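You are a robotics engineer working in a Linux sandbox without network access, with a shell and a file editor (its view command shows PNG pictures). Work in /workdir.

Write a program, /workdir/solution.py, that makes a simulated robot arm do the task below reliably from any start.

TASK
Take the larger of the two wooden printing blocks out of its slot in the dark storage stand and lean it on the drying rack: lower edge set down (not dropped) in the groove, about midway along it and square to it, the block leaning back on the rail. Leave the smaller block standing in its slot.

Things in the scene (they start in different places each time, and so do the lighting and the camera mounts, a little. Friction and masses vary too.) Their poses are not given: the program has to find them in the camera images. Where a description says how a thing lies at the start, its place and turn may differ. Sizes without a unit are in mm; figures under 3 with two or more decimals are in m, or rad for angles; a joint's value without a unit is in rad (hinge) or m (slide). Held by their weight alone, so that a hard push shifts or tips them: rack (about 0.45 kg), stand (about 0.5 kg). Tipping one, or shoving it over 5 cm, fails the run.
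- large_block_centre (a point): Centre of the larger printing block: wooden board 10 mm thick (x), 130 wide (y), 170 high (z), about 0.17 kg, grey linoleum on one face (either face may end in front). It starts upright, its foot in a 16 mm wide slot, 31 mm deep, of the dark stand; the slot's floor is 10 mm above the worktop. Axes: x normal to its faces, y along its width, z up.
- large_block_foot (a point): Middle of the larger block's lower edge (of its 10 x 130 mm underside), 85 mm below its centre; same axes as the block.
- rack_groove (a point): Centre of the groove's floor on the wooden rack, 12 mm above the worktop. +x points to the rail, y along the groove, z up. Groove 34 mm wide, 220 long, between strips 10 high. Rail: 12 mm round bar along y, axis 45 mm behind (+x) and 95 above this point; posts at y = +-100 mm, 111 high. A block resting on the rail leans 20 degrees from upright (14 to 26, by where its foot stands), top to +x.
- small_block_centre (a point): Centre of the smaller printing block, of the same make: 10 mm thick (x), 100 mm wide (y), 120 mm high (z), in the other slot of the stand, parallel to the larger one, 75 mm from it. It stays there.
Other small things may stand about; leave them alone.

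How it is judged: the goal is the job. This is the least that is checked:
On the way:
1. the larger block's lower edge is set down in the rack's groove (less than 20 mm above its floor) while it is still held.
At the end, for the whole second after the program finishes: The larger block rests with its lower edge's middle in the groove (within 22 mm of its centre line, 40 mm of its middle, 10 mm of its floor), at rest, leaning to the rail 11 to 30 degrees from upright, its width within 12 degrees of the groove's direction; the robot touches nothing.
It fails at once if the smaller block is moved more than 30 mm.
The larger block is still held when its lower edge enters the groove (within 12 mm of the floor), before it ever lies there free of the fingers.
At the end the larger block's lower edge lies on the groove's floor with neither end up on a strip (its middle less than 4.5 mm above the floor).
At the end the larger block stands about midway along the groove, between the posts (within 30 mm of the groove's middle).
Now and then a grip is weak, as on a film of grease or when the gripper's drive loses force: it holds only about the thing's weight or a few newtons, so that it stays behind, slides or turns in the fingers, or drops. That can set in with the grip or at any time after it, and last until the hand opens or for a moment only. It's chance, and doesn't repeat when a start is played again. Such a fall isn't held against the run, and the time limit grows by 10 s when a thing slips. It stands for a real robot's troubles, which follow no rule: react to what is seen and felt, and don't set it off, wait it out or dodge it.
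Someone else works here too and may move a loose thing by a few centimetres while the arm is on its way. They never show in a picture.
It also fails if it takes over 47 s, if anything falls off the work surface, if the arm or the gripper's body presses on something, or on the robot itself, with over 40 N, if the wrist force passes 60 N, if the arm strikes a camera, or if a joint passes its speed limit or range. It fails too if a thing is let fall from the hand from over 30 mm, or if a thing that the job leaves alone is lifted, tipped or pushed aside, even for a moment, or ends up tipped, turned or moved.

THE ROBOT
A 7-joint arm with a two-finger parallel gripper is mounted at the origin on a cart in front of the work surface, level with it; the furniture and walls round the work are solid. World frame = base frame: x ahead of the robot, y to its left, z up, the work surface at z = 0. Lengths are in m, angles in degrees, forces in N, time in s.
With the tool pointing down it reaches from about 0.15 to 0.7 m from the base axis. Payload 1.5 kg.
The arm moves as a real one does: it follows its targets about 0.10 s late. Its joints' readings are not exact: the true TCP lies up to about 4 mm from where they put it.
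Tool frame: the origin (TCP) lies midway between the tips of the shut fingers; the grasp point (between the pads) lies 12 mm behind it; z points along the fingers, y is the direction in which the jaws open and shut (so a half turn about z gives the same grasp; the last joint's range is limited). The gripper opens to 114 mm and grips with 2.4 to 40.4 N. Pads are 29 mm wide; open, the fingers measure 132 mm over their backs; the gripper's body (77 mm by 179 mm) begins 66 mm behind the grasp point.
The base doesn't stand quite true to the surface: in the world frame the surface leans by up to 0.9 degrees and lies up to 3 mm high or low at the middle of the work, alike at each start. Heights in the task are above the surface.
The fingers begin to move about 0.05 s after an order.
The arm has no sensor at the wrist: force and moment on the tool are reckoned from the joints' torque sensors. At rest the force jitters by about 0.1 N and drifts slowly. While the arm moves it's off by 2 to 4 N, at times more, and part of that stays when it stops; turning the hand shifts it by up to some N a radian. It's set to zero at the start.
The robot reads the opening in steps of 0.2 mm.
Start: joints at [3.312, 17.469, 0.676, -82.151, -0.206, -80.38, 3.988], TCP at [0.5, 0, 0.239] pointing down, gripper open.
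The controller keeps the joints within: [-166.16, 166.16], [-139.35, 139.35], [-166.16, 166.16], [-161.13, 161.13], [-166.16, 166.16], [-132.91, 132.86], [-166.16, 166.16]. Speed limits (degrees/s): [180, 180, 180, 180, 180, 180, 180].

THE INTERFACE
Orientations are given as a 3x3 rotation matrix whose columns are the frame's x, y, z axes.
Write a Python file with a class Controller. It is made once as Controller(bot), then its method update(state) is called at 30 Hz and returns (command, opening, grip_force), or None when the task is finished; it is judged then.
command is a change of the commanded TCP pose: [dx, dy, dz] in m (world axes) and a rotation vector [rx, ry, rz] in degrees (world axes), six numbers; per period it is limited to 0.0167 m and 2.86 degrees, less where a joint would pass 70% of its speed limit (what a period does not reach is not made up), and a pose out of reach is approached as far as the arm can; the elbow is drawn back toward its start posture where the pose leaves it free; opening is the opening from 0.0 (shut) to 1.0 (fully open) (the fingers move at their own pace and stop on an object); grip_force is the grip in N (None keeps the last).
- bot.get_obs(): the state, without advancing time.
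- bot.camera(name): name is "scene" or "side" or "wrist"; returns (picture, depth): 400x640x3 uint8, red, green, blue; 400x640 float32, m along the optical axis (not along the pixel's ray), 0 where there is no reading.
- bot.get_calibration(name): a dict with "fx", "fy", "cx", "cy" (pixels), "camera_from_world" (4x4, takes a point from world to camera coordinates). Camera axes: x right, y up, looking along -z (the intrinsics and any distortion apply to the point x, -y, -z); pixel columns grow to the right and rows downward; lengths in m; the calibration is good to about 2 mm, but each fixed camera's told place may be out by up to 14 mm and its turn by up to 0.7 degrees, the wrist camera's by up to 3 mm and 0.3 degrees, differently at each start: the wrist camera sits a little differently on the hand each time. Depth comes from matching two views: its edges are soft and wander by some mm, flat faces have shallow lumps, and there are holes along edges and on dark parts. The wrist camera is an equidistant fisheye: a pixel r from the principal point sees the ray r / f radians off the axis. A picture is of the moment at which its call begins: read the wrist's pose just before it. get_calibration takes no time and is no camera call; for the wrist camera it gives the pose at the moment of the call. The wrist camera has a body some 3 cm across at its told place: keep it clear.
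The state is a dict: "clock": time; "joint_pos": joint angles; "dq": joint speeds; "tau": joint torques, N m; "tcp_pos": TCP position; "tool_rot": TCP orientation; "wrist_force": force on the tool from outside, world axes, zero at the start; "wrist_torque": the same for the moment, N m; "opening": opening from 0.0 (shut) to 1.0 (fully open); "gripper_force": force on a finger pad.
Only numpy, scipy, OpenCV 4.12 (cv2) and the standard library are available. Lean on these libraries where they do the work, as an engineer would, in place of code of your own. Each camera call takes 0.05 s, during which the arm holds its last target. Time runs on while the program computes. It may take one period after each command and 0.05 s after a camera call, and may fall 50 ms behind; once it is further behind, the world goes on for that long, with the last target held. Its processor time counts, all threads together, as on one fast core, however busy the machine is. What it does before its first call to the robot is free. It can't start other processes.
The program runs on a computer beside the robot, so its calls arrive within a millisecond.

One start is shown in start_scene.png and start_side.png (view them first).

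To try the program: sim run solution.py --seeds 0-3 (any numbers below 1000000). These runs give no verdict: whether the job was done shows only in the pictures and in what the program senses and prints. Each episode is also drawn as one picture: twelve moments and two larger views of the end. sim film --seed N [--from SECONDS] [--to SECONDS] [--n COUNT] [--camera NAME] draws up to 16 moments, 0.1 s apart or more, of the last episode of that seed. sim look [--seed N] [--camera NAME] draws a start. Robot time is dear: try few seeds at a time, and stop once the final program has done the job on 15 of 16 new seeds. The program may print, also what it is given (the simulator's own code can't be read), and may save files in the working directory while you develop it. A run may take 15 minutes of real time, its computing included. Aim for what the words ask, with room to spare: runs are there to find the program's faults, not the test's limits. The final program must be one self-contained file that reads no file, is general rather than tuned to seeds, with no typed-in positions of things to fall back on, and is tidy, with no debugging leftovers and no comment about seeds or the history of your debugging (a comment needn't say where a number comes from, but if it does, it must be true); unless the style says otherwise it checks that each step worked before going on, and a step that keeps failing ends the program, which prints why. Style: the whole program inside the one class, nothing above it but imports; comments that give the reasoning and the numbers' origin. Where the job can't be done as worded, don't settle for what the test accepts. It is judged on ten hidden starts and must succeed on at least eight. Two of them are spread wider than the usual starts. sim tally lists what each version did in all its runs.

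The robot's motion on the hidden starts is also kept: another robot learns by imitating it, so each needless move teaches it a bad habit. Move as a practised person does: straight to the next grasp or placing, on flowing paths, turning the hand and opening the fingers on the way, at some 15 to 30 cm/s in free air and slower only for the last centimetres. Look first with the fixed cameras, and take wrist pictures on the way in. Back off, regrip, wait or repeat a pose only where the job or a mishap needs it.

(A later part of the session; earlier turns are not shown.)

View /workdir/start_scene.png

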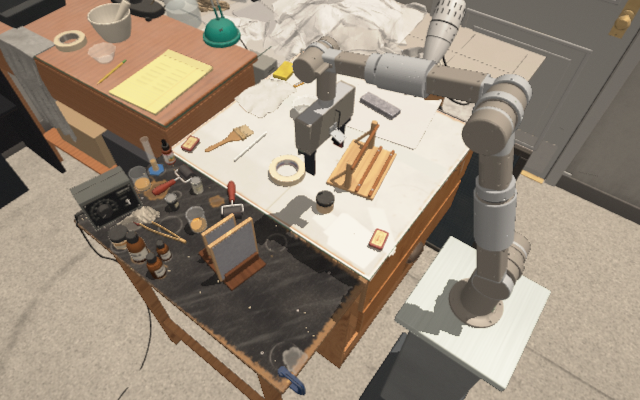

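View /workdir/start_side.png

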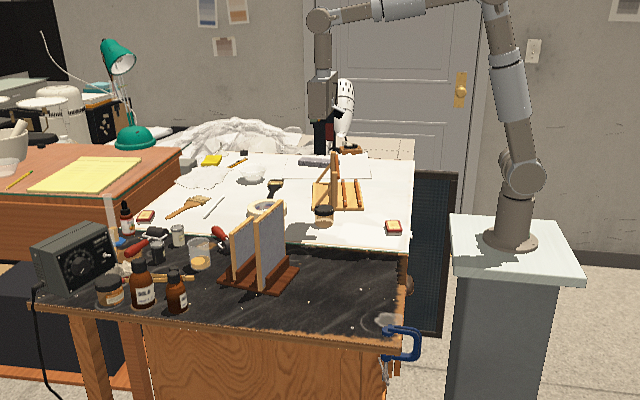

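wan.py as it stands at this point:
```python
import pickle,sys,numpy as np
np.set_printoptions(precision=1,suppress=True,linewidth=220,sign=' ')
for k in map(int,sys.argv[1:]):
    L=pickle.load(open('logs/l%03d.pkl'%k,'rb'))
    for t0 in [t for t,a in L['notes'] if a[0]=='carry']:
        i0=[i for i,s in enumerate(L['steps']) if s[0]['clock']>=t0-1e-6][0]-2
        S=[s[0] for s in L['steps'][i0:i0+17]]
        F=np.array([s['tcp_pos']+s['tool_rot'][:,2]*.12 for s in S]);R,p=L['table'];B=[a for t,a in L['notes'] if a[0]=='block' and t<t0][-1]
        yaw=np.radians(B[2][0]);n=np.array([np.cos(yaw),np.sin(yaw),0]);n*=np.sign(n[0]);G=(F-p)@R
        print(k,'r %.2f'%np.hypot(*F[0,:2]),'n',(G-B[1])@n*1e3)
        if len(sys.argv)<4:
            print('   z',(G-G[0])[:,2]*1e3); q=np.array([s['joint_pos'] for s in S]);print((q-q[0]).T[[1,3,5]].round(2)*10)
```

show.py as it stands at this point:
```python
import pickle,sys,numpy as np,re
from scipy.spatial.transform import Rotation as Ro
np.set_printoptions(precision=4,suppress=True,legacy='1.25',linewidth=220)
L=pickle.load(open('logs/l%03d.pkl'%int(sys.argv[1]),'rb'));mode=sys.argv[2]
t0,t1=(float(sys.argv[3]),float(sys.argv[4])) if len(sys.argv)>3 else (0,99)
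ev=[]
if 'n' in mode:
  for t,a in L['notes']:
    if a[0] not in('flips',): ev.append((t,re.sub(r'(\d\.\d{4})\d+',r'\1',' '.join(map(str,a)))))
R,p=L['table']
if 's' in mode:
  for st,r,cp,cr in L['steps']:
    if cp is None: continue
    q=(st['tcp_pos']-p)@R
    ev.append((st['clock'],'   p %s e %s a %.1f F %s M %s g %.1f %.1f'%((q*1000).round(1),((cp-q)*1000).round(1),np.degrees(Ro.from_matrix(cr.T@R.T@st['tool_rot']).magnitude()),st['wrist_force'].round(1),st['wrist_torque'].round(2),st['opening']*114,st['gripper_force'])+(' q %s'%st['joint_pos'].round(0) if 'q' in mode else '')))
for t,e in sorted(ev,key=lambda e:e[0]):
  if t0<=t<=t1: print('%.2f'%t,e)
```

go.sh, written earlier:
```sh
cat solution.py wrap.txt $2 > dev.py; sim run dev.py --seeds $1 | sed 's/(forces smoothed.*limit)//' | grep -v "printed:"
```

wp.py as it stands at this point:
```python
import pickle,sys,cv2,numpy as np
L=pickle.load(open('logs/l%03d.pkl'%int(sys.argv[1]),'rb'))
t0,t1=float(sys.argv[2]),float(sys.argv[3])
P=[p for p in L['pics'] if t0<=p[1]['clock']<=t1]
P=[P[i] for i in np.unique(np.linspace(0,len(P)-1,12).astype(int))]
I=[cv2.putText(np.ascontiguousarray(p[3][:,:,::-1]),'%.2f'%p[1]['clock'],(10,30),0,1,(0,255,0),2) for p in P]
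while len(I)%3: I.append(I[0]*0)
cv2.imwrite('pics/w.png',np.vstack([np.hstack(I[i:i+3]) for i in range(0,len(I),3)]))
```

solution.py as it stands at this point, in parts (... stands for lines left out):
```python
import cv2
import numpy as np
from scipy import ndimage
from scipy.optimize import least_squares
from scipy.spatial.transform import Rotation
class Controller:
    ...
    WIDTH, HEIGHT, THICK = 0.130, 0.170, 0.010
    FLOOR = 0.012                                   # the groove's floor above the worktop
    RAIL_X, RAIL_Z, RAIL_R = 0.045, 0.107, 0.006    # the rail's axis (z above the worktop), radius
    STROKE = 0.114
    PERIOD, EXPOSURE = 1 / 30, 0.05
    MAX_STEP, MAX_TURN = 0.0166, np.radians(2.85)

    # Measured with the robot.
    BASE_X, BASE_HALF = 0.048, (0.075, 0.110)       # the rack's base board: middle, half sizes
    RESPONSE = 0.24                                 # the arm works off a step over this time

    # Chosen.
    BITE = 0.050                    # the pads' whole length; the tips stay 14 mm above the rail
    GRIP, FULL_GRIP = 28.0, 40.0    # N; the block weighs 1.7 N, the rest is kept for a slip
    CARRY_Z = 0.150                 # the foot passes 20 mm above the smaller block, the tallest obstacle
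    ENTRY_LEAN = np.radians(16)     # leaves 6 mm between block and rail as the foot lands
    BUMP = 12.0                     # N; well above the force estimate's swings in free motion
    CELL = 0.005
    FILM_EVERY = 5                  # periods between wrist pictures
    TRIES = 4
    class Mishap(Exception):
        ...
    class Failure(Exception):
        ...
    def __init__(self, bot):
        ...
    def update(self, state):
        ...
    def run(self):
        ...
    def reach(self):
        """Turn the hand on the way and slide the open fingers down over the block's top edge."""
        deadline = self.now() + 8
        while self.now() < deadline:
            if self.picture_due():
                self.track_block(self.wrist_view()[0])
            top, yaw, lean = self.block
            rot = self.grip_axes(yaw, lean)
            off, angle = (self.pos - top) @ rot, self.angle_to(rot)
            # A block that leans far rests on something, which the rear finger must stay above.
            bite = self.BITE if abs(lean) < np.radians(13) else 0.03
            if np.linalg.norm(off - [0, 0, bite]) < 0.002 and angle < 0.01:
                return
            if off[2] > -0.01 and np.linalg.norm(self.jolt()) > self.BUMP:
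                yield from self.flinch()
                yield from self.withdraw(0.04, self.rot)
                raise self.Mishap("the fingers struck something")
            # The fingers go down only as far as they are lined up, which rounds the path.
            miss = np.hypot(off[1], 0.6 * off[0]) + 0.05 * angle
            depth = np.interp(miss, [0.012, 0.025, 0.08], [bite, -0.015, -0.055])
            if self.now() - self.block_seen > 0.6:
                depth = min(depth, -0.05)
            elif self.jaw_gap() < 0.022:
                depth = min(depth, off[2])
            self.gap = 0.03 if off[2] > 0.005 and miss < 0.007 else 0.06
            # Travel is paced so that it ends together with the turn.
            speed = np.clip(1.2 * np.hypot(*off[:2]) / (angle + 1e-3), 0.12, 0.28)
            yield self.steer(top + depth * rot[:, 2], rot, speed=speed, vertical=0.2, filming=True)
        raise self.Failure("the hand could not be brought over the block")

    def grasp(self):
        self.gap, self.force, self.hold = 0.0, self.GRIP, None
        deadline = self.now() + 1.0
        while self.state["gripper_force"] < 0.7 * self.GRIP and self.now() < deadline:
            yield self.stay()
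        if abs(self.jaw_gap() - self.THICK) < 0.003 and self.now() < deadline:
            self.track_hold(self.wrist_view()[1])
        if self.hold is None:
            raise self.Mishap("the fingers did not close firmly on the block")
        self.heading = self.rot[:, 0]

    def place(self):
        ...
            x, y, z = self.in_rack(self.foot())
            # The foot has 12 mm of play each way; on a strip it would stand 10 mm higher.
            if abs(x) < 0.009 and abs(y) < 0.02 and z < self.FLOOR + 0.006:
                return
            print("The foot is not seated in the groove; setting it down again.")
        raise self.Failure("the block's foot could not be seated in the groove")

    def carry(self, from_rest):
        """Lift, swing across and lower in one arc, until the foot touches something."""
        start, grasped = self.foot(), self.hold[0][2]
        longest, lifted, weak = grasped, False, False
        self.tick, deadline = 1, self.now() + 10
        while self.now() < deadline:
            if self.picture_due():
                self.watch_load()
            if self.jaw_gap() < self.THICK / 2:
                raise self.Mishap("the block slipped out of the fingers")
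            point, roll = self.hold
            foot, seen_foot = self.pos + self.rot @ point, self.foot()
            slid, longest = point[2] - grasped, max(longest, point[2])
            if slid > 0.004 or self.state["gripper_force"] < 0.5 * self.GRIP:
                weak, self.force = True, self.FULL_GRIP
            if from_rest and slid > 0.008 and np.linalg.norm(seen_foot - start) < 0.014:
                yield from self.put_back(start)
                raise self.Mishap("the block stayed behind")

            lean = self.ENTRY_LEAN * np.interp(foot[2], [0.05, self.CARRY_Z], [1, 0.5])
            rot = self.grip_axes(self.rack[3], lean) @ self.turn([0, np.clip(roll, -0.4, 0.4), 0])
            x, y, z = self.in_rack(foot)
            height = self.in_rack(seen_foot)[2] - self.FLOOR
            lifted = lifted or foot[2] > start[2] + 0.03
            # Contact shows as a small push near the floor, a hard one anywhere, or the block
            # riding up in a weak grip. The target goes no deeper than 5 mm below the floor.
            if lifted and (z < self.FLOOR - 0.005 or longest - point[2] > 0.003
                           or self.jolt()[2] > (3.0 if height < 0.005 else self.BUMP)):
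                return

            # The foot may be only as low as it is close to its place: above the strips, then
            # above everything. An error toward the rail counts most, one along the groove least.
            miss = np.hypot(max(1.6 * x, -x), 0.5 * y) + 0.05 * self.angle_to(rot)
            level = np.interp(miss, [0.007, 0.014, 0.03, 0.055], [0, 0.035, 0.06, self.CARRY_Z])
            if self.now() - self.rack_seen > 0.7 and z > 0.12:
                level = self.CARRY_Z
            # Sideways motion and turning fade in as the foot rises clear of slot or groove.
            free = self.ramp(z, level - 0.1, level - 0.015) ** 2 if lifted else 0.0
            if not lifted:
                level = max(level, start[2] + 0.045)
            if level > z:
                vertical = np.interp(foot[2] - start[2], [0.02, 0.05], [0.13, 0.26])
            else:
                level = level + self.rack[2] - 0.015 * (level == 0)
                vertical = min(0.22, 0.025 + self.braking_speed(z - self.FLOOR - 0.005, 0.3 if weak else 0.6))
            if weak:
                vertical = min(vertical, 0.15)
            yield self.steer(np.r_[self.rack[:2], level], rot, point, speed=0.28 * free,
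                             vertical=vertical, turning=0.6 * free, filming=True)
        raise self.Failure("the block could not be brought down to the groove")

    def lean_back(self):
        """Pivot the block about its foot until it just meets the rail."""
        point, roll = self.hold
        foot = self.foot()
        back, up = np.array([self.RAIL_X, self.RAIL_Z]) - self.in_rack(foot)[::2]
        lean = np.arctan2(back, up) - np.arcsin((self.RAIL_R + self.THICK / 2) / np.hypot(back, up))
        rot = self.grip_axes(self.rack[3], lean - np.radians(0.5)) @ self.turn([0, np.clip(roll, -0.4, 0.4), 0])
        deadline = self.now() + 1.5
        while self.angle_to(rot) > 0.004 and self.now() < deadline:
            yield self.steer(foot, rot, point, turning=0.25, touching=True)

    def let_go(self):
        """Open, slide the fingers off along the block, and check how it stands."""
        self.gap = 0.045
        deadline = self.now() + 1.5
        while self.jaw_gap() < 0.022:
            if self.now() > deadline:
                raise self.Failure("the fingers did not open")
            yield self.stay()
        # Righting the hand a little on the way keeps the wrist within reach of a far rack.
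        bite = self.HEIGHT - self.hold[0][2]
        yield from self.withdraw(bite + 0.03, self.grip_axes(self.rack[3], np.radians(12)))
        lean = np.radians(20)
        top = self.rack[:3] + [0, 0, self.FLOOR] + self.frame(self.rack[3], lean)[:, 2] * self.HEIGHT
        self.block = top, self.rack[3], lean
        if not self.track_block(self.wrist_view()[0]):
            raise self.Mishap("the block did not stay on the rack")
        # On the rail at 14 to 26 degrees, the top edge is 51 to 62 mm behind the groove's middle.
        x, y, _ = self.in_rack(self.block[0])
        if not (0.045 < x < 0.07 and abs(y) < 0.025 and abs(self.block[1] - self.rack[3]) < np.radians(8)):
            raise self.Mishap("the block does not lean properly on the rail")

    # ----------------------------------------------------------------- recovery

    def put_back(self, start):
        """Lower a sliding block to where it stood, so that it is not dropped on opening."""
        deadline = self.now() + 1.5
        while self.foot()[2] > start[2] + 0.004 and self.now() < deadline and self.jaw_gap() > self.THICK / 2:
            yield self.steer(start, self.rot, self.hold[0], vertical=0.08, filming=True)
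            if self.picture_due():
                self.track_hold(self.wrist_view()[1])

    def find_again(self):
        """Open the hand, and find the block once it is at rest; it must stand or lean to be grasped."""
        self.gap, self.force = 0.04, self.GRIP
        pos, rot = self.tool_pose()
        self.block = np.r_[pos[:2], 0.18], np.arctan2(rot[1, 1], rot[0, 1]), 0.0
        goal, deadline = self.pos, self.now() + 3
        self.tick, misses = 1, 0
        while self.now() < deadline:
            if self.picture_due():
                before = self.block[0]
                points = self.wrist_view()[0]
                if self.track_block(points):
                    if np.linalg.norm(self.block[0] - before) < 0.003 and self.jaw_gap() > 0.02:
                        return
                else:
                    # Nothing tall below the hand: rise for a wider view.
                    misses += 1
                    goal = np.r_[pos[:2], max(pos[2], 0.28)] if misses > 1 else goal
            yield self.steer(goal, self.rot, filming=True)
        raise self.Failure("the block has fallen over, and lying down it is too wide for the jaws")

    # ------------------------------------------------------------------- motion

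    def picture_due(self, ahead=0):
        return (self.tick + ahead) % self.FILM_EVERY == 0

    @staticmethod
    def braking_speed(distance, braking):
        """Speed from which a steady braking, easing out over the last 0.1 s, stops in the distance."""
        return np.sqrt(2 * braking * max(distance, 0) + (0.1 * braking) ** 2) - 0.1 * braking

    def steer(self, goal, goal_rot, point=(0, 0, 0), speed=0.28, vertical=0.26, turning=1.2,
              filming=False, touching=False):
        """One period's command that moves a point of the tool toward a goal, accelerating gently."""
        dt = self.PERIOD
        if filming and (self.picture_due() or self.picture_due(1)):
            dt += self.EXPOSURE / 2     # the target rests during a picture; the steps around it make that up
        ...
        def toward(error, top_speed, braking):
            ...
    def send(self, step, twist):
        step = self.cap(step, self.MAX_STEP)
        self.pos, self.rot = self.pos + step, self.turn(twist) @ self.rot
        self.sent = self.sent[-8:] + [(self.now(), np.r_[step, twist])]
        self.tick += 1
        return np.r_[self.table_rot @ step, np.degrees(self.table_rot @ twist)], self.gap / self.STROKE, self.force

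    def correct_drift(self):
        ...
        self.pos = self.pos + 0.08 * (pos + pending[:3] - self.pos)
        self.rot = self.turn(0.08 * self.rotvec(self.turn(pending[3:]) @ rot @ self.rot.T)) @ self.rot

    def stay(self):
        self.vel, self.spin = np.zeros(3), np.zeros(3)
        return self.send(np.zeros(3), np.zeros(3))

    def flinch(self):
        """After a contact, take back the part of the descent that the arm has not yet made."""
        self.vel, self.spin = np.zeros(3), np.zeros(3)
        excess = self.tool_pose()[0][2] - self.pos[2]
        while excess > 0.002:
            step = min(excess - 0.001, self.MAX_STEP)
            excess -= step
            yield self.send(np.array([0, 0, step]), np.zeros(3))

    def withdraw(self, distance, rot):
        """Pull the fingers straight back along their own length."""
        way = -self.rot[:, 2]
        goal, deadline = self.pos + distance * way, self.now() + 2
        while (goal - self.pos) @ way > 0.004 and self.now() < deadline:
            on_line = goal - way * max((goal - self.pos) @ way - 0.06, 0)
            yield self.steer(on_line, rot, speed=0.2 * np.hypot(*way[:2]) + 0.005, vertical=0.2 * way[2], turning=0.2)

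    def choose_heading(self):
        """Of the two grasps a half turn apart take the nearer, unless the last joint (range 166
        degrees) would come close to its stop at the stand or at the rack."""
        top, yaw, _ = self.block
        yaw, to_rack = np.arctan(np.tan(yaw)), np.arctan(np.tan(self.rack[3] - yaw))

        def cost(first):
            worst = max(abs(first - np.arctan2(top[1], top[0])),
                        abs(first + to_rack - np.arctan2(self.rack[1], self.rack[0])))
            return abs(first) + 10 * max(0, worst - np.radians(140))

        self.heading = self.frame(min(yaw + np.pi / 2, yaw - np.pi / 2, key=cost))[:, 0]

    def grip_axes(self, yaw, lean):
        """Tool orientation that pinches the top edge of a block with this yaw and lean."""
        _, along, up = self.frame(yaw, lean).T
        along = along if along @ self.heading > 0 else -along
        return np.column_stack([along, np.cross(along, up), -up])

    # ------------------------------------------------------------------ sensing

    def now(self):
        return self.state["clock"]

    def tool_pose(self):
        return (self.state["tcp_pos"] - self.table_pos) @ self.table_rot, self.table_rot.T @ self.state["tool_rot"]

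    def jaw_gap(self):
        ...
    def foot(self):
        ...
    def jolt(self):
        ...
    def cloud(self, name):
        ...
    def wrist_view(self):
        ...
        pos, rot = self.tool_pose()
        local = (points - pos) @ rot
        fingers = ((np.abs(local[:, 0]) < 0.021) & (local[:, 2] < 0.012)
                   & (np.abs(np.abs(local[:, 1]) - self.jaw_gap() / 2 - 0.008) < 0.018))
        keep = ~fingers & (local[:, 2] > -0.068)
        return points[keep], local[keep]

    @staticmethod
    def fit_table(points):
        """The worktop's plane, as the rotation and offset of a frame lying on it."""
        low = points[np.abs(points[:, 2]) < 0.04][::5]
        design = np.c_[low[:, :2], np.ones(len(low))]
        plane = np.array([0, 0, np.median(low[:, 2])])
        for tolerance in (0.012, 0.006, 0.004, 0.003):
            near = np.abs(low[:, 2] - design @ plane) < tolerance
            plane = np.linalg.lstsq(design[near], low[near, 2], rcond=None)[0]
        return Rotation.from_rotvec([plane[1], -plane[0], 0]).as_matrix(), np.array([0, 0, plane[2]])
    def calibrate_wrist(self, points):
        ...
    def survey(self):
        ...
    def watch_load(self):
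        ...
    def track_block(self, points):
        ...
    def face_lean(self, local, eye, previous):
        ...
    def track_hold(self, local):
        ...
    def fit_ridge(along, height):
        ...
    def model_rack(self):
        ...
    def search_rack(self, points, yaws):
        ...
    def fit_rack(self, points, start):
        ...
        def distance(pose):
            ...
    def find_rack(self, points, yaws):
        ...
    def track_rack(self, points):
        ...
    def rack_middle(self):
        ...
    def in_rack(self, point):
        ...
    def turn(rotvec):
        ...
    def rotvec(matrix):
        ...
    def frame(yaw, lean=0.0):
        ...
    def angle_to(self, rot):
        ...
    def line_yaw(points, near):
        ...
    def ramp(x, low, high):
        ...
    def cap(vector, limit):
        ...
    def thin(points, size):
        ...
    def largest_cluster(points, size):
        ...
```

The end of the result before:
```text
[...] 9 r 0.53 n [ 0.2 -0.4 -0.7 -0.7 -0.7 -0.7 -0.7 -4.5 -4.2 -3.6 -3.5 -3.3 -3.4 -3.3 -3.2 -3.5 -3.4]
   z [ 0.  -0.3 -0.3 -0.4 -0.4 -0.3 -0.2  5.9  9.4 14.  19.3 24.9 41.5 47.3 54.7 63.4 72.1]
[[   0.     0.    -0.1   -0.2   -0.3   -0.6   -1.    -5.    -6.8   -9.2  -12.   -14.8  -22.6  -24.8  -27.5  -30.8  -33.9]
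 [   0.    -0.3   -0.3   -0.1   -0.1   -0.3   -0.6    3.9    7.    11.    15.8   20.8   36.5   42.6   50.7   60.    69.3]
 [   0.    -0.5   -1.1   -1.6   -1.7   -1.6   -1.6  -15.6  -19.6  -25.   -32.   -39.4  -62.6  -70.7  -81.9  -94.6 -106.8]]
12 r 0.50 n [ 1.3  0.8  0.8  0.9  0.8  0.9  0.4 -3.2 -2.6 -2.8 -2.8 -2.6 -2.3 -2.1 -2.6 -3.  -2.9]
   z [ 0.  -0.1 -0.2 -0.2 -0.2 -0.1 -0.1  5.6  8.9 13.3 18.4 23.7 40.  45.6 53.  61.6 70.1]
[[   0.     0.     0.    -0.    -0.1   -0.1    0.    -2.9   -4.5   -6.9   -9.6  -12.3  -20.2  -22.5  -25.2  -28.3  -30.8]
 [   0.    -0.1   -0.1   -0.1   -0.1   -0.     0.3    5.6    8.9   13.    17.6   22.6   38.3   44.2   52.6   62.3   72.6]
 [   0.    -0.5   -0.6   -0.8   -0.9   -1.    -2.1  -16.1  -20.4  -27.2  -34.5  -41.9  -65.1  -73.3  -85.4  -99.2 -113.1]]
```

```bash
cd /workdir; python3 - <<'E'
import pickle,numpy as np
S=[x[0] for k in (4,10,19,20) for x in pickle.load(open('logs/l%03d.pkl'%k,'rb'))['steps']]
d=np.array([np.linalg.norm(s['tcp_pos']-.318*s['tool_rot'][:,2]-[0,0,.2]) for s in S]);q=np.array([s['joint_pos'][3] for s in S])
for a in range(-50,-5,5):
    m=(q>a)&(q<=a+5); print(a+2.5,d[m].min().round(3),d[m].max().round(3))
s=open('solution.py').read()
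def rep(a,b):
    global s
    assert s.count(a)==1,a
    s=s.replace(a,b)
rep('''    RESPONSE = 0.24                                 # the arm works off a step over this time
''','''    RESPONSE = 0.24                                 # the arm works off a step over this time
    SHOULDER, HAND = (0, 0, 0.2), 0.318             # the shoulder's place; from TCP to wrist
    REACH = 0.785                                   # shoulder to wrist, the elbow still bent some 30 degrees
''')
rep('''        deadline = self.now() + 8
''','''        self.tick, deadline = 1, self.now() + 8
''')
rep('''        while self.state["gripper_force"] < 0.7 * self.GRIP and self.now() < deadline:
            yield self.stay()
        if abs(self.jaw_gap() - self.THICK) < 0.003 and self.now() < deadline:
''','''        while self.state["gripper_force"] < 0.7 * self.GRIP and self.now() < deadline:
            if self.jaw_gap() < self.THICK + 0.002:
                deadline = min(deadline, self.now() + 0.2)
            yield self.stay()
        if abs(self.jaw_gap() - self.THICK) < 0.003 and self.state["gripper_force"] >= 0.7 * self.GRIP:
''')
a=s.index("    def carry(");b=s.index("    # ------------------------------------------------------------------- motion")
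s=s[:a]+'''    def carry(self, from_rest):
        """Lift, swing across and lower in one arc, until the foot touches something."""
        start, start_rot, grasped = self.foot(), self.tool_pose()[1], self.hold[0][2]
        longest, lifted, weak = grasped, False, False
        self.tick, deadline = 1, self.now() + 10
        yield self.take_up_slack()
        while self.now() < deadline:
            if self.picture_due():
                self.watch_load()
            if self.jaw_gap() < self.THICK / 2:
                raise self.Mishap("the block slipped out of the fingers")
            point = self.hold[0]
            slid, longest = point[2] - grasped, max(longest, point[2])
            if slid > 0.004 or self.state["gripper_force"] < 0.5 * self.GRIP:
                weak, self.force = True, self.FULL_GRIP
            if from_rest and slid > 0.008 and np.linalg.norm(self.foot() - start) < 0.014:
                yield from self.put_back(start)
                raise self.Mishap("the block stayed behind")

            # First straight up, out of the 31 mm deep slot.
            rise = (self.pos + self.rot @ point - start)[2]
            lifted = lifted or rise > 0.04
            if not lifted:
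                yield self.steer(start + [0, 0, 0.07], start_rot, point, speed=0.02, vertical=0.14,
                                 turning=0.05, filming=True)
                continue

            # Contact shows as a small push near the floor, a hard one anywhere, or the block
            # riding up in a weak grip. The target goes no deeper than 5 mm below the floor.
            near_floor = self.in_rack(self.foot())[2] < self.FLOOR + 0.005
            if (self.jolt()[2] > (3.0 if near_floor else self.BUMP) or longest - point[2] > 0.003
                    or self.in_rack(self.pos + self.rot @ point)[2] < self.FLOOR - 0.005):
                return
            yield self.steer_to_groove(gently=weak)
        raise self.Failure("the block could not be brought down to the groove")

    def steer_to_groove(self, gently):
        """One command on the arc. A weak grip bears little more than the weight: then rise and sink gently."""
        point = self.hold[0]
        x, y, z = self.in_rack(self.pos + self.rot @ point)
        lean = self.ENTRY_LEAN * np.interp(z, [0.05, self.CARRY_Z], [1, 0.5])
        rot = self.placing_axes(self.lean_in_reach(self.rack[:3] + [0, 0, z], point[2], lean))
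        # The foot may be only as low as it is close to its place: above the strips, then above
        # everything. An error toward the rail counts most, one along the groove least.
        miss = np.hypot(max(1.6 * x, -x), 0.5 * y) + 0.05 * self.angle_to(rot)
        level = np.interp(miss, [0.007, 0.014, 0.03, 0.055], [-0.015, 0.035, 0.06, self.CARRY_Z])
        if self.now() - self.rack_seen > 0.7 and z > 0.12:
            level = self.CARRY_Z
        # Travel and turning fade in as the foot rises clear; the last 5 mm down are felt at 25 mm/s.
        free = np.interp(z, [level - 0.1, level - 0.015], [0, 1]) ** 2
        vertical = 0.15 if gently else 0.26 if level > z else 0.22
        if level < z:
            vertical = min(vertical, 0.025 + self.braking_speed(z - self.FLOOR - 0.005, 0.3 if gently else 0.6))
        return self.steer(self.rack[:3] + [0, 0, level], rot, point, speed=0.28 * free, vertical=vertical,
                          turning=0.6 * free, filming=True)

    def lean_back(self):
        """Pivot the block about its foot until it just meets the rail, or as far as the arm reaches."""
        point, foot = self.hold[0], self.foot()
        rot = self.placing_axes(self.lean_in_reach(foot, point[2], self.resting_lean() - np.radians(0.5)))
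        deadline = self.now() + 1.5
        while self.angle_to(rot) > 0.004 and self.now() < deadline:
            yield self.steer(foot, rot, point, turning=0.25, touching=True)

    def let_go(self):
        """Open, slide the fingers off along the block, and check how it stands."""
        lean = self.resting_lean()
        up = self.frame(self.rack[3], lean)[:, 2]
        top = self.foot() + self.HEIGHT * up
        # What is left of the lean, the opening rear finger lets down.
        left = self.HEIGHT * self.angle_to(self.placing_axes(lean))
        self.gap = 0.04 + 2 * left
        deadline = self.now() + 1.5
        while self.jaw_gap() < self.gap - 0.02:
            if self.now() > deadline:
                raise self.Failure("the fingers did not open")
            yield self.stay()
        clear = (self.HEIGHT - self.hold[0][2] + 0.03) * up
        yield from self.withdraw(clear, self.placing_axes(self.lean_in_reach(self.pos + clear, 0, lean, least=0)))
        self.block = top, self.rack[3], lean
        if not self.track_block(self.wrist_view()[0]):
            raise self.Mishap("the block did not stay on the rack")
        # On the rail at 14 to 26 degrees, the top edge is 51 to 62 mm behind the groove's middle.
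        x, y, _ = self.in_rack(self.block[0])
        if not (0.045 < x < 0.07 and abs(y) < 0.025 and abs(self.block[1] - self.rack[3]) < np.radians(8)):
            raise self.Mishap("the block does not lean properly on the rail")

    # ----------------------------------------------------------------- recovery

    def put_back(self, start):
        """Lower a sliding block to where it stood, so that it is not dropped on opening."""
        yield from self.flinch()
        self.tick, deadline = 0, self.now() + 1.5
        while self.now() < deadline and self.jaw_gap() > self.THICK / 2:
            if self.picture_due():
                self.track_hold(self.wrist_view()[1])
            if self.foot()[2] < start[2] + 0.004:
                return
            yield self.steer(start, self.rot, self.hold[0], speed=0.02, vertical=0.06, filming=True)

    def find_again(self):
        """Open the hand, and find the block once it is at rest; it must stand or lean to be grasped."""
        self.gap, self.force = 0.04, self.GRIP
        yield from self.flinch()
        pos, rot = self.tool_pose()
        self.block = np.r_[pos[:2], 0.18], np.arctan2(rot[1, 1], rot[0, 1]), 0.0
        self.tick, deadline, misses = 1, self.now() + 3, 0
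        while self.now() < deadline:
            if self.picture_due():
                before = self.block[0]
                if not self.track_block(self.wrist_view()[0]):
                    misses += 1
                elif np.linalg.norm(self.block[0] - before) < 0.003 and self.jaw_gap() > 0.02:
                    return
            if misses > 1:
                pos[2] = max(pos[2], 0.28)      # nothing tall below the hand: rise for a wider view
            yield self.steer(pos, self.rot, filming=True)
        raise self.Failure("the block has fallen over, and lying down it is too wide for the jaws")

'''+s[b:]
rep("yield from self.withdraw(0.04, self.rot)","yield from self.withdraw(-0.04 * self.rot[:, 2], self.rot)")
rep('''        return np.r_[self.table_rot @ step, np.degrees(self.table_rot @ twist)], self.gap / self.STROKE, self.force
''','''        return self.order(step, twist)

    def order(self, step, twist):
        return np.r_[self.table_rot @ step, np.degrees(self.table_rot @ twist)], self.gap / self.STROKE, self.force

    def take_up_slack(self):
        """When a descent turns into a lift the elbow lags by some 0.4 degrees (measured), which would pull
        the foot 4 mm toward the base and drag the stand. This small turn about the elbow gives it a head start."""
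        outward = np.r_[self.pos[:2], 0] / np.hypot(*self.pos[:2])
        return self.order(0.0027 * outward + [0, 0, 0.002], np.radians(0.33) * np.cross(outward, [0, 0, 1]))
''')
a=s.index("    def flinch(");b=s.index("    def choose_heading")
s=s[:a]+'''    def flinch(self):
        """Stop short, taking back the part of a descent or lift that the arm has not yet made."""
        self.vel, self.spin = np.zeros(3), np.zeros(3)
        back = np.array([0, 0, self.tool_pose()[0][2] - self.pos[2]])
        was_fast = abs(back[2]) > 0.008
        while abs(back[2]) > 0.002:
            step = self.cap(0.8 * back, self.MAX_STEP)
            back = back - step
            yield self.send(step, np.zeros(3))
        for _ in range(round(self.RESPONSE / self.PERIOD) if was_fast else 0):
            yield self.stay()

    def withdraw(self, offset, rot):
        """Move the hand away in a straight line."""
        way = offset / np.linalg.norm(offset)
        goal, deadline = self.pos + offset, self.now() + 2
        while (goal - self.pos) @ way > 0.004 and self.now() < deadline:
            yield self.steer(goal, rot, speed=0.2 * np.hypot(*way[:2]) + 0.005, vertical=0.2 * way[2], turning=0.4)

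'''+s[b:]
rep('''    # ------------------------------------------------------------------ sensing
''','''    def placing_axes(self, lean):
        """Tool orientation that holds the block square to the groove, its foot level even if it has turned."""
        return self.grip_axes(self.rack[3], lean) @ self.turn([0, np.clip(self.hold[1], -0.4, 0.4), 0])

    def resting_lean(self):
        """The lean at which the block, standing where its foot is now, touches the rail."""
        back, up = np.array([self.RAIL_X, self.RAIL_Z]) - self.in_rack(self.foot())[::2]
        return np.arctan2(back, up) - np.arcsin((self.RAIL_R + self.THICK / 2) / np.hypot(back, up))

    def lean_in_reach(self, pivot, beyond_tcp, lean, least=np.radians(6)):
        """Leaning swings the wrist outward, so at a far rack the lean is cut down to what the arm can do.
        A block needs 3.4 degrees (10 in 170) to tip toward the rail, hence the least."""
        leans = np.linspace(least, max(lean, least), 8)
        ups = np.c_[np.sin(leans), 0 * leans, np.cos(leans)] @ self.frame(self.rack[3]).T
        spans = np.linalg.norm(pivot + (self.HAND + beyond_tcp) * ups - self.SHOULDER, axis=1)
        return np.interp(self.REACH, spans, leans)

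    # ------------------------------------------------------------------ sensing
''')
rep('''    @staticmethod
    def ramp(x, low, high):
        return np.interp(x, [low, high], [0, 1])

''','')
open('solution.py','w').write(s)
E
sh go.sh 22-25; sim tally | tail -2
```

```text
-47.5 0.735 0.753
-42.5 0.749 0.766
-37.5 0.763 0.777
-32.5 0.775 0.787
-27.5 0.786 0.795
-22.5 0.797 0.8
-17.5 0.803 0.811
-12.5 0.807 0.813
-7.5 0.81 0.813
seed 22: ran (8.07 s)
  peaks : {'wrist_N': 6.1, 'joint_speed': 0.46}
    Done: the block leans on the rack.
    log 22 hold [[ -2.8 120.2   0.2]] range [0.8 0.3 0.3] q4max -34 q6 107 q7 110 dtmax 0.083
    0.10 reach | 1.88 grasp | 2.18 carry | 5.43 lean_back | 5.43 foot [ 0.6  0.5 12.4] | 5.78 let_go | 6.72 end [ 59.    0.1 166.7] -0.5
seed 23: ran (8.15 s)
  peaks : {'wrist_N': 8.72, 'joint_speed': 0.48}; upsets: ['rack was moved 27 mm at 0.5 s']
    Done: the block leans on the rack.
    log 21 hold [[ -4.2 119.    0.8]] range [0.6 0.3 0.3] q4max -25 q6 114 q7 110 dtmax 0.083
    0.10 reach | 2.32 grasp | 2.62 carry | 5.55 lean_back | 5.55 foot [ 0.2  2.1 13.4] | 5.90 let_go | 6.80 end [ 55.5   3.  173. ] 0.3
seed 24: ran (8.68 s)
  peaks : {'wrist_N': 7.56, 'joint_speed': 0.53}; upsets: ['rack was moved 35 mm at 4.7 s']
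    Done: the block leans on the rack.
    log 24 hold [[  0.5 120.1   0.1]] range [0.5 0.2 0.2] q4max -41 q6 108 q7 93 dtmax 0.083
    0.10 reach | 2.10 grasp | 2.40 carry | 5.98 lean_back | 5.98 foot [-1.2 -0.4 12.4] | 6.37 let_go | 7.33 end [ 60.4  -0.8 166.4] 0.6
seed 25: ran (7.73 s)
  peaks : {'wrist_N': 6.22, 'joint_speed': 0.51}
    Done: the block leans on the rack.
    log 23 hold [[ -2.7 120.8   0.2]] range [0.6 0.3 0.3] q4max -52 q6 104 q7 101 dtmax 0.083
    0.10 reach | 1.98 grasp | 2.28 carry | 5.07 lean_back | 5.07 foot [-0.2  0.6 13.1] | 5.45 let_go | 6.38 end [ 59.8   1.4 166.3] 0.0
seed 22 drawn, picture: /workdir/pics/film_37_22.png
seed 23 drawn, picture: /workdir/pics/film_37_23.png
seed 24 drawn, picture: /workdir/pics/film_37_24.png
seed 25 drawn, picture: /workdir/pics/film_37_25.png
4 run
version 9, dev.py: 4 runs, on seeds 22-25; peak wrist force 9 N, highest fall 0 mm, largest shift of a thing to be left alone 0 mm
The program as it stands hasn't run.
```

```bash
cd /workdir; python3 wan.py 21 22 23 24; python3 show.py 22 nsq 5.2 6.8 | cut -c1-190 | sed -E 's/M \[[^]]*\]//'; python3 show.py 24 ns 4.5 6.1 | sed -E 's/M \[[^]]*\]//'| cut -c1-110
```

View /workdir/pics/film_37_22.png

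```text
21 r 0.69 n [ 2.3  1.8  1.3  1.3  1.3  1.3  1.4  1.5  2.6  2.9  2.7  2.9  3.   3.8  4.2  4.5  4.6]
22 r 0.48 n [-0.6 -0.6 -0.7 -0.8 -0.8 -0.8 -0.7 -0.7 -3.8 -3.5 -2.5 -1.4 -0.  -0.1 -0.4 -0.6 -0.8]
23 r 0.47 n [ 0.5  0.1  0.1  0.1  0.1  0.1  0.2  0.2  0.4  0.9  1.5  2.2  2.2  2.1  2.   1.7  1.5]
24 r 0.57 n [ 1.8  1.2  1.3  1.2  1.2  1.4  1.8  2.1  2.4  3.3  3.   2.9  3.2  3.9  4.4  4.6  4.7]
5.22 hold [-0.0023  0.      0.1204] 0.1130 [0.5444 0.2858 0.0151]
5.22 rack [ 0.5432  0.2849 -0.0014  0.181 ] True
5.22    p [577.  289.4 130.9] e [-0.9 -0.6 -5.8] a 0.3 F [ 0.1  2.6 -0.2]  g 9.8 28.0 q [  24.   52.    9.  -41.   -2. -102.  110.]
5.30    p [577.  289.4 128.9] e [-0.8 -0.6 -4.5] a 0.2 F [-0.5  1.8  0.2]  g 9.8 28.0 q [  24.   52.    9.  -41.   -2. -101.  110.]
5.33    p [576.8 289.3 128. ] e [-0.6 -0.5 -4.4] a 0.2 F [0.  2.6 0.7]  g 9.8 28.0 q [  24.   52.    9.  -41.   -2. -101.  110.]
5.37    p [576.7 289.3 127. ] e [-0.5 -0.4 -4.1] a 0.1 F [0.2 2.8 2.5]  g 9.8 28.0 q [  24.   52.    9.  -41.   -2. -101.  110.]
5.40    p [576.7 289.2 126.8] e [-0.4 -0.3 -0.8] a 0.3 F [0.2 3.  5.1]  g 9.8 28.0 q [  24.   52.    9.  -41.   -2. -101.  110.]
5.43 hold [-0.0024  0.      0.1204] 0.1239 [0.5439 0.2856 0.0109]
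5.43 rack [ 0.5434  0.285  -0.0015  0.1801] True
5.43 lean_back
5.43 foot [ 0.5915  0.5044 12.3915]
5.43    p [576.7 289.2 126.7] e [ 0.5 -0.  -0.7] a 0.6 F [1.1 2.7 9.3]  g 9.8 28.0 q [  24.   52.    9.  -41.   -2. -101.  110.]
5.52    p [576.6 289.2 126.7] e [ 1.7  0.3 -0.9] a 1.0 F [0.9 2.7 7.6]  g 9.8 28.0 q [  24.   52.   10.  -41.   -2. -101.  110.]
5.55    p [576.4 289.3 126.8] e [ 2.8  0.4 -1.2] a 1.3 F [0.  2.5 3.3]  g 9.8 28.0 q [  24.   52.   10.  -41.   -2. -101.  110.]
5.58    p [576.1 289.3 126.5] e [ 3.9  0.5 -1.1] a 1.4 F [-0.5  1.7  4.3]  g 9.8 28.0 q [  24.   53.   10.  -40.   -2. -102.  110.]
5.62    p [576.6 289.5 126.3] e [ 4.   0.5 -0.9] a 1.3 F [0.  2.3 6.7]  g 9.8 28.0 q [  24.   53.   10.  -40.   -2. -103.  110.]
5.65    p [577.4 289.7 126. ] e [ 3.7  0.4 -0.8] a 1.2 F [0.5 2.  6.3]  g 9.8 28.0 q [  24.   54.   10.  -39.   -2. -104.  110.]
5.68    p [578.2 289.8 125.8] e [ 3.2  0.4 -0.7] a 1.0 F [-0.2  1.5  6.7]  g 9.8 28.0 q [  24.   54.   10.  -38.   -2. -104.  110.]
5.72    p [578.8 289.9 125.6] e [ 2.8  0.3 -0.5] a 0.9 F [-0.2  1.3  6.5]  g 9.8 28.0 q [  24.   55.   11.  -37.   -2. -105.  110.]
5.75    p [579.3 290.  125.5] e [ 2.4  0.3 -0.4] a 0.8 F [0.4 1.8 6.6]  g 9.8 28.0 q [  24.   55.   11.  -36.   -3. -106.  110.]
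5.78 let_go
5.78    p [579.7 290.  125.3] e [ 2.   0.2 -0.3] a 0.7 F [-0.4  1.7  6.1]  g 9.8 28.0 q [  24.   56.   11.  -35.   -3. -106.  110.]
5.82    p [579.9 290.1 125.2] e [ 1.8  0.2 -0.2] a 0.7 F [-0.5  0.9  5.8]  g 9.8 28.0 q [  24.   56.   11.  -35.   -3. -106.  110.]
5.85    p [580.3 290.1 125. ] e [1.4 0.2 0. ] a 0.5 F [-1.7  1.1  2.4]  g 10.3 0.0 q [  24.   56.   11.  -35.   -3. -107.  110.]
5.88    p [581.2 290.1 124. ] e [0.5 0.2 1.1] a 0.2 F [-0.3  1.2  0.9]  g 12.4 0.2 q [  24.   56.   11.  -35.   -3. -107.  110.]
5.92    p [580.6 289.9 123.3] e [1.1 0.4 1.7] a 0.2 F [-0.3  2.5  1.1]  g 15.2 0.0 q [  24.   56.   11.  -35.   -3. -107.  110.]
5.95    p [580.1 289.7 123.1] e [1.6 0.6 2. ] a 0.4 F [-0.7  2.7  1.2]  g 18.6 0.0 q [  24.   56.   11.  -35.   -3. -107.  110.]
5.98    p [580.3 289.9 122.9] e [1.4 0.3 2.1] a 0.3 F [-0.3  2.6  1.4]  g 22.1 0.0 q [  24.   56.   11.  -35.   -3. -107.  110.]
6.02    p [580.3 290.  123. ] e [1.4 0.2 2. ] a 0.4 F [-1.3  2.5  1.1]  g 25.7 0.0 q [  24.   56.   11.  -35.   -3. -107.  110.]
6.05    p [580.3 290.1 123.2] e [1.4 0.2 1.8] a 0.3 F [-1.2  2.1  1.4]  g 29.5 0.0 q [  24.   56.   11.  -35.   -3. -107.  110.]
6.08    p [580.5 290.1 123.3] e [1.5 0.2 2.6] a 0.7 F [-1.3  2.3  1.7]  g 33.2 0.0 q [  23.   56.   11.  -35.   -3. -107.  110.]
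6.12    p [580.5 290.1 123.4] e [2.2 0.3 4.5] a 1.4 F [-1.5  2.5  1.8]  g 37.0 0.0 q [  23.   56.   11.  -35.   -3. -107.  110.]
6.15    p [580.6 290.1 123.3] e [3.2 0.5 7.5] a 2.1 F [-2.1  2.1  2.4]  g 40.6 0.0 q [  23.   56.   11.  -35.   -3. -107.  110.]
6.18    p [581.8 290.7 122.4] e [ 3.6  0.2 12.3] a 2.5 F [-0.4  3.1  0.6]  g 44.4 0.0 q [  23.   56.   11.  -35.   -3. -106.  110.]
6.22    p [582.3 290.9 122.4] e [ 5.1  0.4 17.1] a 2.9 F [-0.7  2.7  0.8]  g 47.1 0.0 q [  23.   56.   11.  -35.   -3. -106.  110.]
6.25    p [582.9 290.6 124.3] e [ 6.9  1.2 21. ] a 3.1 F [-2.1  1.5 -0.9]  g 48.6 0.0 q [  23.   55.   11.  -36.   -3. -105.  110.]
6.28    p [584.5 290.9 127.8] e [ 7.7  1.3 23.5] a 3.2 F [-1.1  2.3 -1. ]  g 49.2 0.0 q [  24.   55.   11.  -36.   -3. -105.  110.]
6.32    p [586.3 291.2 132.9] e [ 8.3  1.5 24.5] a 3.2 F [-1.5  2.5 -0.1]  g 49.5 0.0 q [  24.   54.   11.  -36.   -3. -104.  110.]
6.35    p [588.3 291.2 138.7] e [ 8.8  1.9 24.4] a 3.2 F [0.6 2.1 0. ]  g 49.7 0.0 q [  24.   54.   11.  -36.   -3. -104.  110.]
6.38    p [589.9 291.  144.8] e [ 9.6  2.5 23.5] a 3.2 F [-1.3  2.8 -0.5]  g 49.7 0.0 q [  24.   53.   11.  -36.   -4. -104.  110.]
6.42    p [592.2 291.3 151. ] e [ 9.3  2.4 22.1] a 3.2 F [-0.4  2.3  0.1]  g 49.8 0.0 q [  24.   53.   11.  -36.   -4. -104.  110.]
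6.45    p [594.7 291.8 157.4] e [ 8.5  2.2 20.2] a 3.0 F [-1.   1.   0.7]  g 49.8 0.0 q [  24.   52.   11.  -36.   -4. -104.  110.]
6.48    p [597.1 292.3 163.5] e [ 7.5  2.  18. ] a 2.7 F [-0.8  2.5  0. ]  g 49.8 0.0 q [  24.   52.   11.  -35.   -4. -104.  110.]
6.52    p [599.3 292.7 169.3] e [ 6.3  1.8 15.7] a 2.3 F [-1.2  1.6 -0.7]  g 49.8 0.0 q [  24.   52.   10.  -35.   -4. -104.  110.]
6.55    p [601.2 293.2 174.6] e [ 5.3  1.5 13.4] a 1.9 F [-0.7  1.8  0.4]  g 49.8 0.0 q [  24.   51.   10.  -35.   -4. -104.  110.]
6.58    p [602.7 293.6 179.3] e [ 4.4  1.1 11.3] a 1.5 F [-1.5  0.9  1.1]  g 49.8 0.0 q [  24.   51.   10.  -35.   -4. -104.  110.]
6.62    p [604.  294.  183.4] e [3.6 0.9 9.5] a 1.2 F [-0.2  1.5  0.6]  g 49.8 0.0 q [  24.   51.   10.  -34.   -5. -104.  110.]
6.65    p [605.  294.4 186.8] e [2.9 0.6 7.9] a 0.9 F [-0.4  2.1 -0.2]  g 49.8 0.0 q [  24.   51.   10.  -34.   -5. -104.  110.]
6.68    p [606.1 294.8 189.5] e [2.  0.2 6.6] a 0.6 F [-1.1  1.9  1.5]  g 49.8 0.0 q [  24.   50.   10.  -34.   -5. -104.  110.]
6.72 block [0.6015 0.2956 0.1652] [ 9.8267 26.3648]
6.72 end [ 59.0333   0.0541 166.7286] -0.5
6.72    p [606.7 295.  191.8] e [1.5 0.  4.3] a 0.4 F [-1.4  3.1  0. ]  g 49.8 0.0 q [  24.   50.   10.  -34.   -5. -104.  110.]
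4.50    p [547.4 163.5 270.5] e [-0.8 34.8 -1.7] a 0.4 F [ 1.  -5.7 -1.6]  g 9.8 28.0
4.53    p [547.9 172.4 270.3] e [-1.9 41.2 -5. ] a 0.3 F [ 0.5 -3.8 -2.7]  g 9.8 28.0
4.57 hold [0.0003 0.     0.12  ] 0.2054 [0.5319 0.1851 0.1513]
4.57 rack [ 0.5276  0.2842 -0.0005 -0.1933] True
4.57    p [547.7 181.2 270.3] e [ -1.9  46.5 -11.5] a 0.4 F [ 0.2 -4.8 -2.7]  g 9.8 28.0
4.65    p [547.6 204.3 267.5] e [ -1.6  30.9 -13.4] a 0.6 F [ 1.  -2.7 -2.2]  g 9.8 28.0
4.68    p [545.1 213.6 265.9] e [  1.1  28.5 -17.4] a 0.6 F [-1.8 -2.3  0.3]  g 9.8 28.0
4.72    p [543.7 222.4 263.1] e [  2.7  25.9 -20.9] a 0.7 F [-0.9 -3.6  0.4]  g 9.8 28.0
4.75    p [544.  230.8 258.6] e [  3.2  25.7 -29.3] a 1.2 F [-2.1 -3.3  0.2]  g 9.8 28.0
4.78 hold [0.0004 0.     0.1201] 0.1460 [0.5292 0.2433 0.1341]
4.78 rack [ 0.4973  0.2708 -0.0007 -0.203 ] True
4.78    p [545.9 238.7 252.9] e [  1.5  25.2 -33.5] a 2.0 F [ 1.5 -2.2  0.2]  g 9.8 28.0
4.87    p [546.4 254.5 235.2] e [  0.7  13.4 -20.7] a 1.6 F [-0.1 -0.5 -3.9]  g 9.8 28.0
4.90    p [546.4 258.  230.3] e [  0.   13.3 -19.7] a 1.6 F [-0.3 -0.6 -0.4]  g 9.8 28.0
4.93    p [546.6 260.6 224.9] e [ -1.3  13.4 -17.3] a 1.6 F [-0.3 -3.8  0.9]  g 9.8 28.0
4.97    p [547.1 264.1 218.7] e [ -5.3  11.6 -15. ] a 1.8 F [ 1.1 -2.3 -0.6]  g 9.8 28.0
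5.00 hold [0.0005 0.     0.1202] 0.1018 [0.5247 0.2724 0.0953]
5.00 rack [ 0.4972  0.2706 -0.0009 -0.2029] True
5.00    p [546.5 267.3 213.3] e [ -9.    7.6 -15.5] a 1.8 F [ 1.2 -2.9 -1.2]  g 9.8 28.0
5.08    p [542.6 275.  205.8] e [ -7.6  -0.9 -12.1] a 1.0 F [ 0.2 -0.3 -2.9]  g 9.8 28.0
5.12    p [541.9 276.5 204.1] e [ -8.7  -3.9 -15.2] a 1.2 F [ 1.9  0.1 -1.3]  g 9.8 28.0
5.15    p [539.5 276.2 201. ] e [ -7.6  -5.3 -17.5] a 1.1 F [-0.6 -2.  -0.1]  g 9.8 28.0
5.18    p [537.  275.7 195.8] e [ -6.7  -7.5 -23.8] a 1.3 F [-0.2 -1.2 -0.9]  g 9.8 28.0
5.22 hold [0.0005 0.     0.1201] 0.1380 [0.5081 0.282  0.0731]
5.22 rack [ 0.4971  0.2709 -0.0011 -0.204 ] True
5.22    p [534.7 275.6 190.1] e [ -5.1  -9.2 -29.7] a 1.6 F [ 0.2 -1.2 -2.7]  g 9.8 28.0
5.30    p [530.3 271.7 176.8] e [ -1.   -6.1 -22. ] a 1.2 F [ 0.7 -2.4 -2.2]  g 9.8 28.0
5.33    p [530.1 270.1 172.8] e [ -0.8  -5.1 -22.8] a 1.3 F [ 0.1 -3.5  0.7]  g 9.8 28.0
5.37    p [530.2 269.3 167.6] e [ -0.9  -4.6 -21.7] a 1.3 F [-0.4 -3.2  0.3]  g 9.8 28.0
5.40    p [530.1 268.1 161.2] e [ -0.7  -4.1 -21.7] a 1.2 F [ 1.2 -2.2 -1.7]  g 9.8 28.0
5.43 hold [0.0005 0.     0.1202] 0.1382 [0.499  0.2737 0.039 ]
5.43 rack [ 0.4969  0.2705 -0.0012 -0.2038] True
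5.43    p [529.4 266.6 155.1] e [ -0.1  -3.  -20.3] a 0.9 F [-0.7 -0.3 -2.8]  g 9.8 28.0
5.52    p [529.3 262.9 142.5] e [-0.1  0.4 -9.6] a 0.3 F [ 0.6 -1.6 -2.5]  g 9.8 28.0
5.55    p [529.2 261.1 139.7] e [-0.   1.9 -8.2] a 0.4 F [-0.5 -2.6 -2.1]  g 9.8 28.0
5.58    p [529.8 259.9 137.1] e [-0.5  3.  -6.5] a 0.4 F [ 0.  -3.1 -2.7]  g 9.8 28.0
5.62    p [530.5 259.  134.6] e [-1.2  3.9 -5.5] a 0.5 F [ 0.5 -1.6 -1.1]  g 9.8 28.0
5.65 hold [0.0006 0.     0.1202] 0.0849 [0.4986 0.2648 0.0171]
5.65 rack [ 0.4968  0.2707 -0.0013 -0.2067] True
5.65    p [530.6 257.9 132.8] e [-1.5  4.9 -5.2] a 0.4 F [ 1.1 -2.3 -1.2]  g 9.8 28.0
5.73    p [530.3 258.2 130. ] e [-1.1  4.4 -3.2] a 0.3 F [ 0.9 -2.8 -1. ]  g 9.8 28.0
5.77    p [529.6 259.5 129.4] e [-0.5  3.1 -3.5] a 0.2 F [ 1.2 -3.7 -0.4]  g 9.8 28.0
5.80    p [528.9 260.7 128.8] e [ 0.2  2.  -3.6] a 0.3 F [ 1.2 -3.  -1.2]  g 9.8 28.0
5.83    p [528.4 261.9 127.9] e [ 0.6  1.1 -4.2] a 0.4 F [ 0.8 -1.7 -1.6]  g 9.8 28.0
5.87 hold [0.0002 0.     0.1201] 0.2212 [0.4953 0.2702 0.0117]
5.87 rack [ 0.4966  0.2711 -0.0014 -0.2099] True
5.87    p [528.1 262.5 127. ] e [ 0.8  0.7 -4.7] a 0.3 F [ 0.1 -2.4 -1.6]  g 9.8 28.0
5.95    p [527.9 263.1 126.4] e [ 1.   0.2 -0.8] a 0.3 F [ 0.8 -3.9  6.5]  g 9.8 28.0
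5.98 hold [0.0007 0.     0.1202] 0.0686 [0.4952 0.2707 0.011 ]
5.98 rack [ 0.4965  0.2708 -0.0014 -0.2086] True
5.98 lean_back
5.98 foot [-1.2103 -0.4087 12.4117]
5.98    p [527.7 263.2 126.4] e [ 1.5 -0.2 -0.8] a 0.4 F [ 0.6 -4.4  7.1]  g 9.8 28.0
6.07    p [527.9 263.  126.4] e [ 2.  -0.3 -0.8] a 0.7 F [ 0.8 -4.2  7.2]  g 9.8 28.0
6.10    p [527.8 262.9 126.4] e [ 2.7 -0.4 -1. ] a 1.1 F [-0.2 -4.3  3.8]  g 9.8 28.0
```

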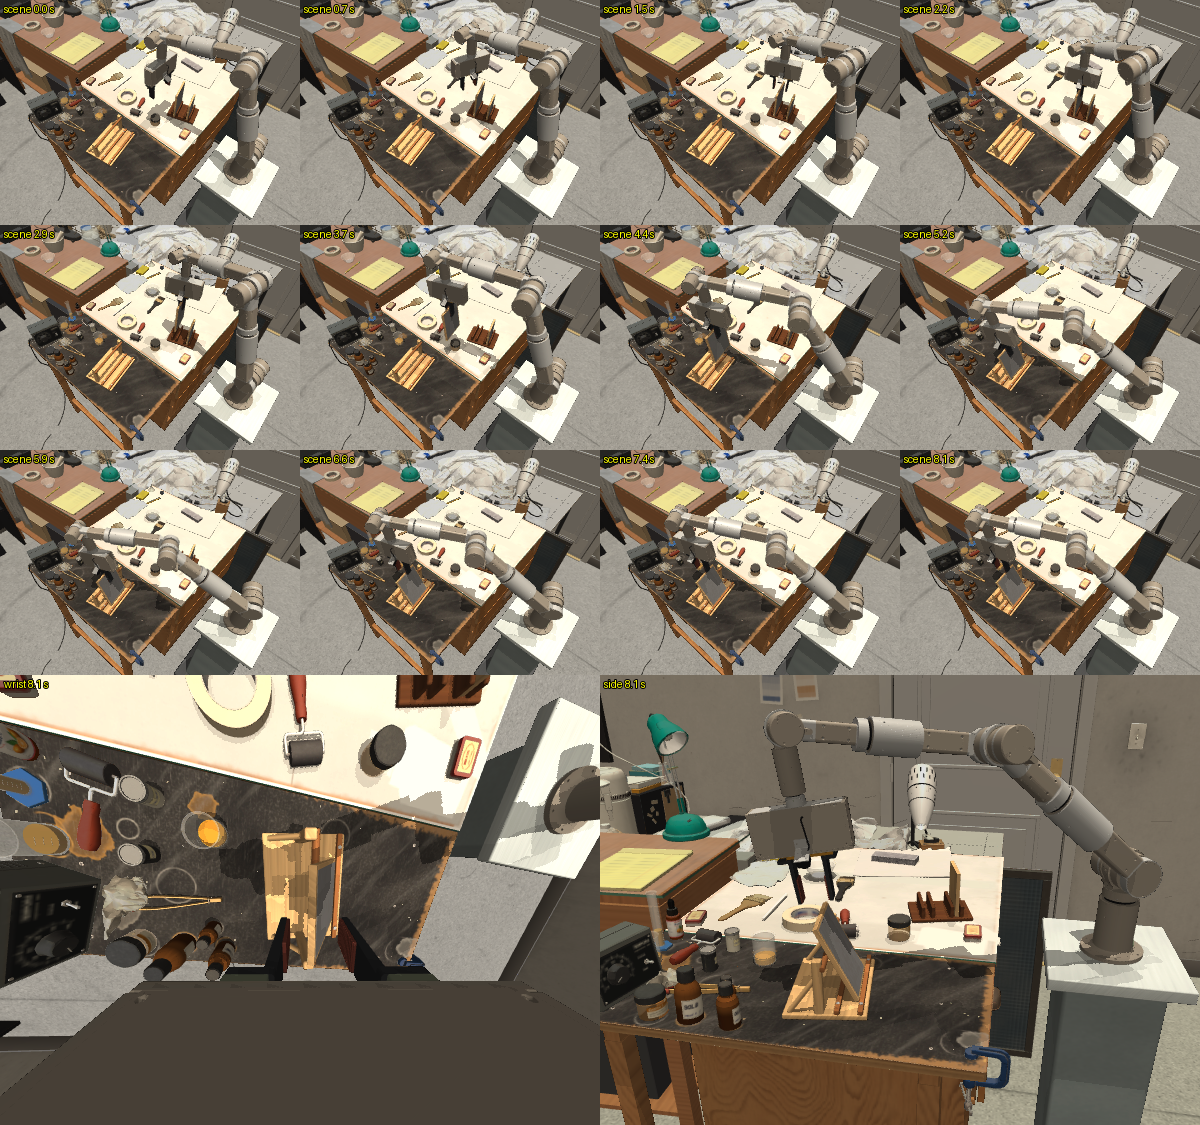

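```bash
cd /workdir; sim film --seed 22 --from 5.5 --to 7.0 --n 16 --camera side
```

```text
picture: /workdir/pics/part_0_22.png
```

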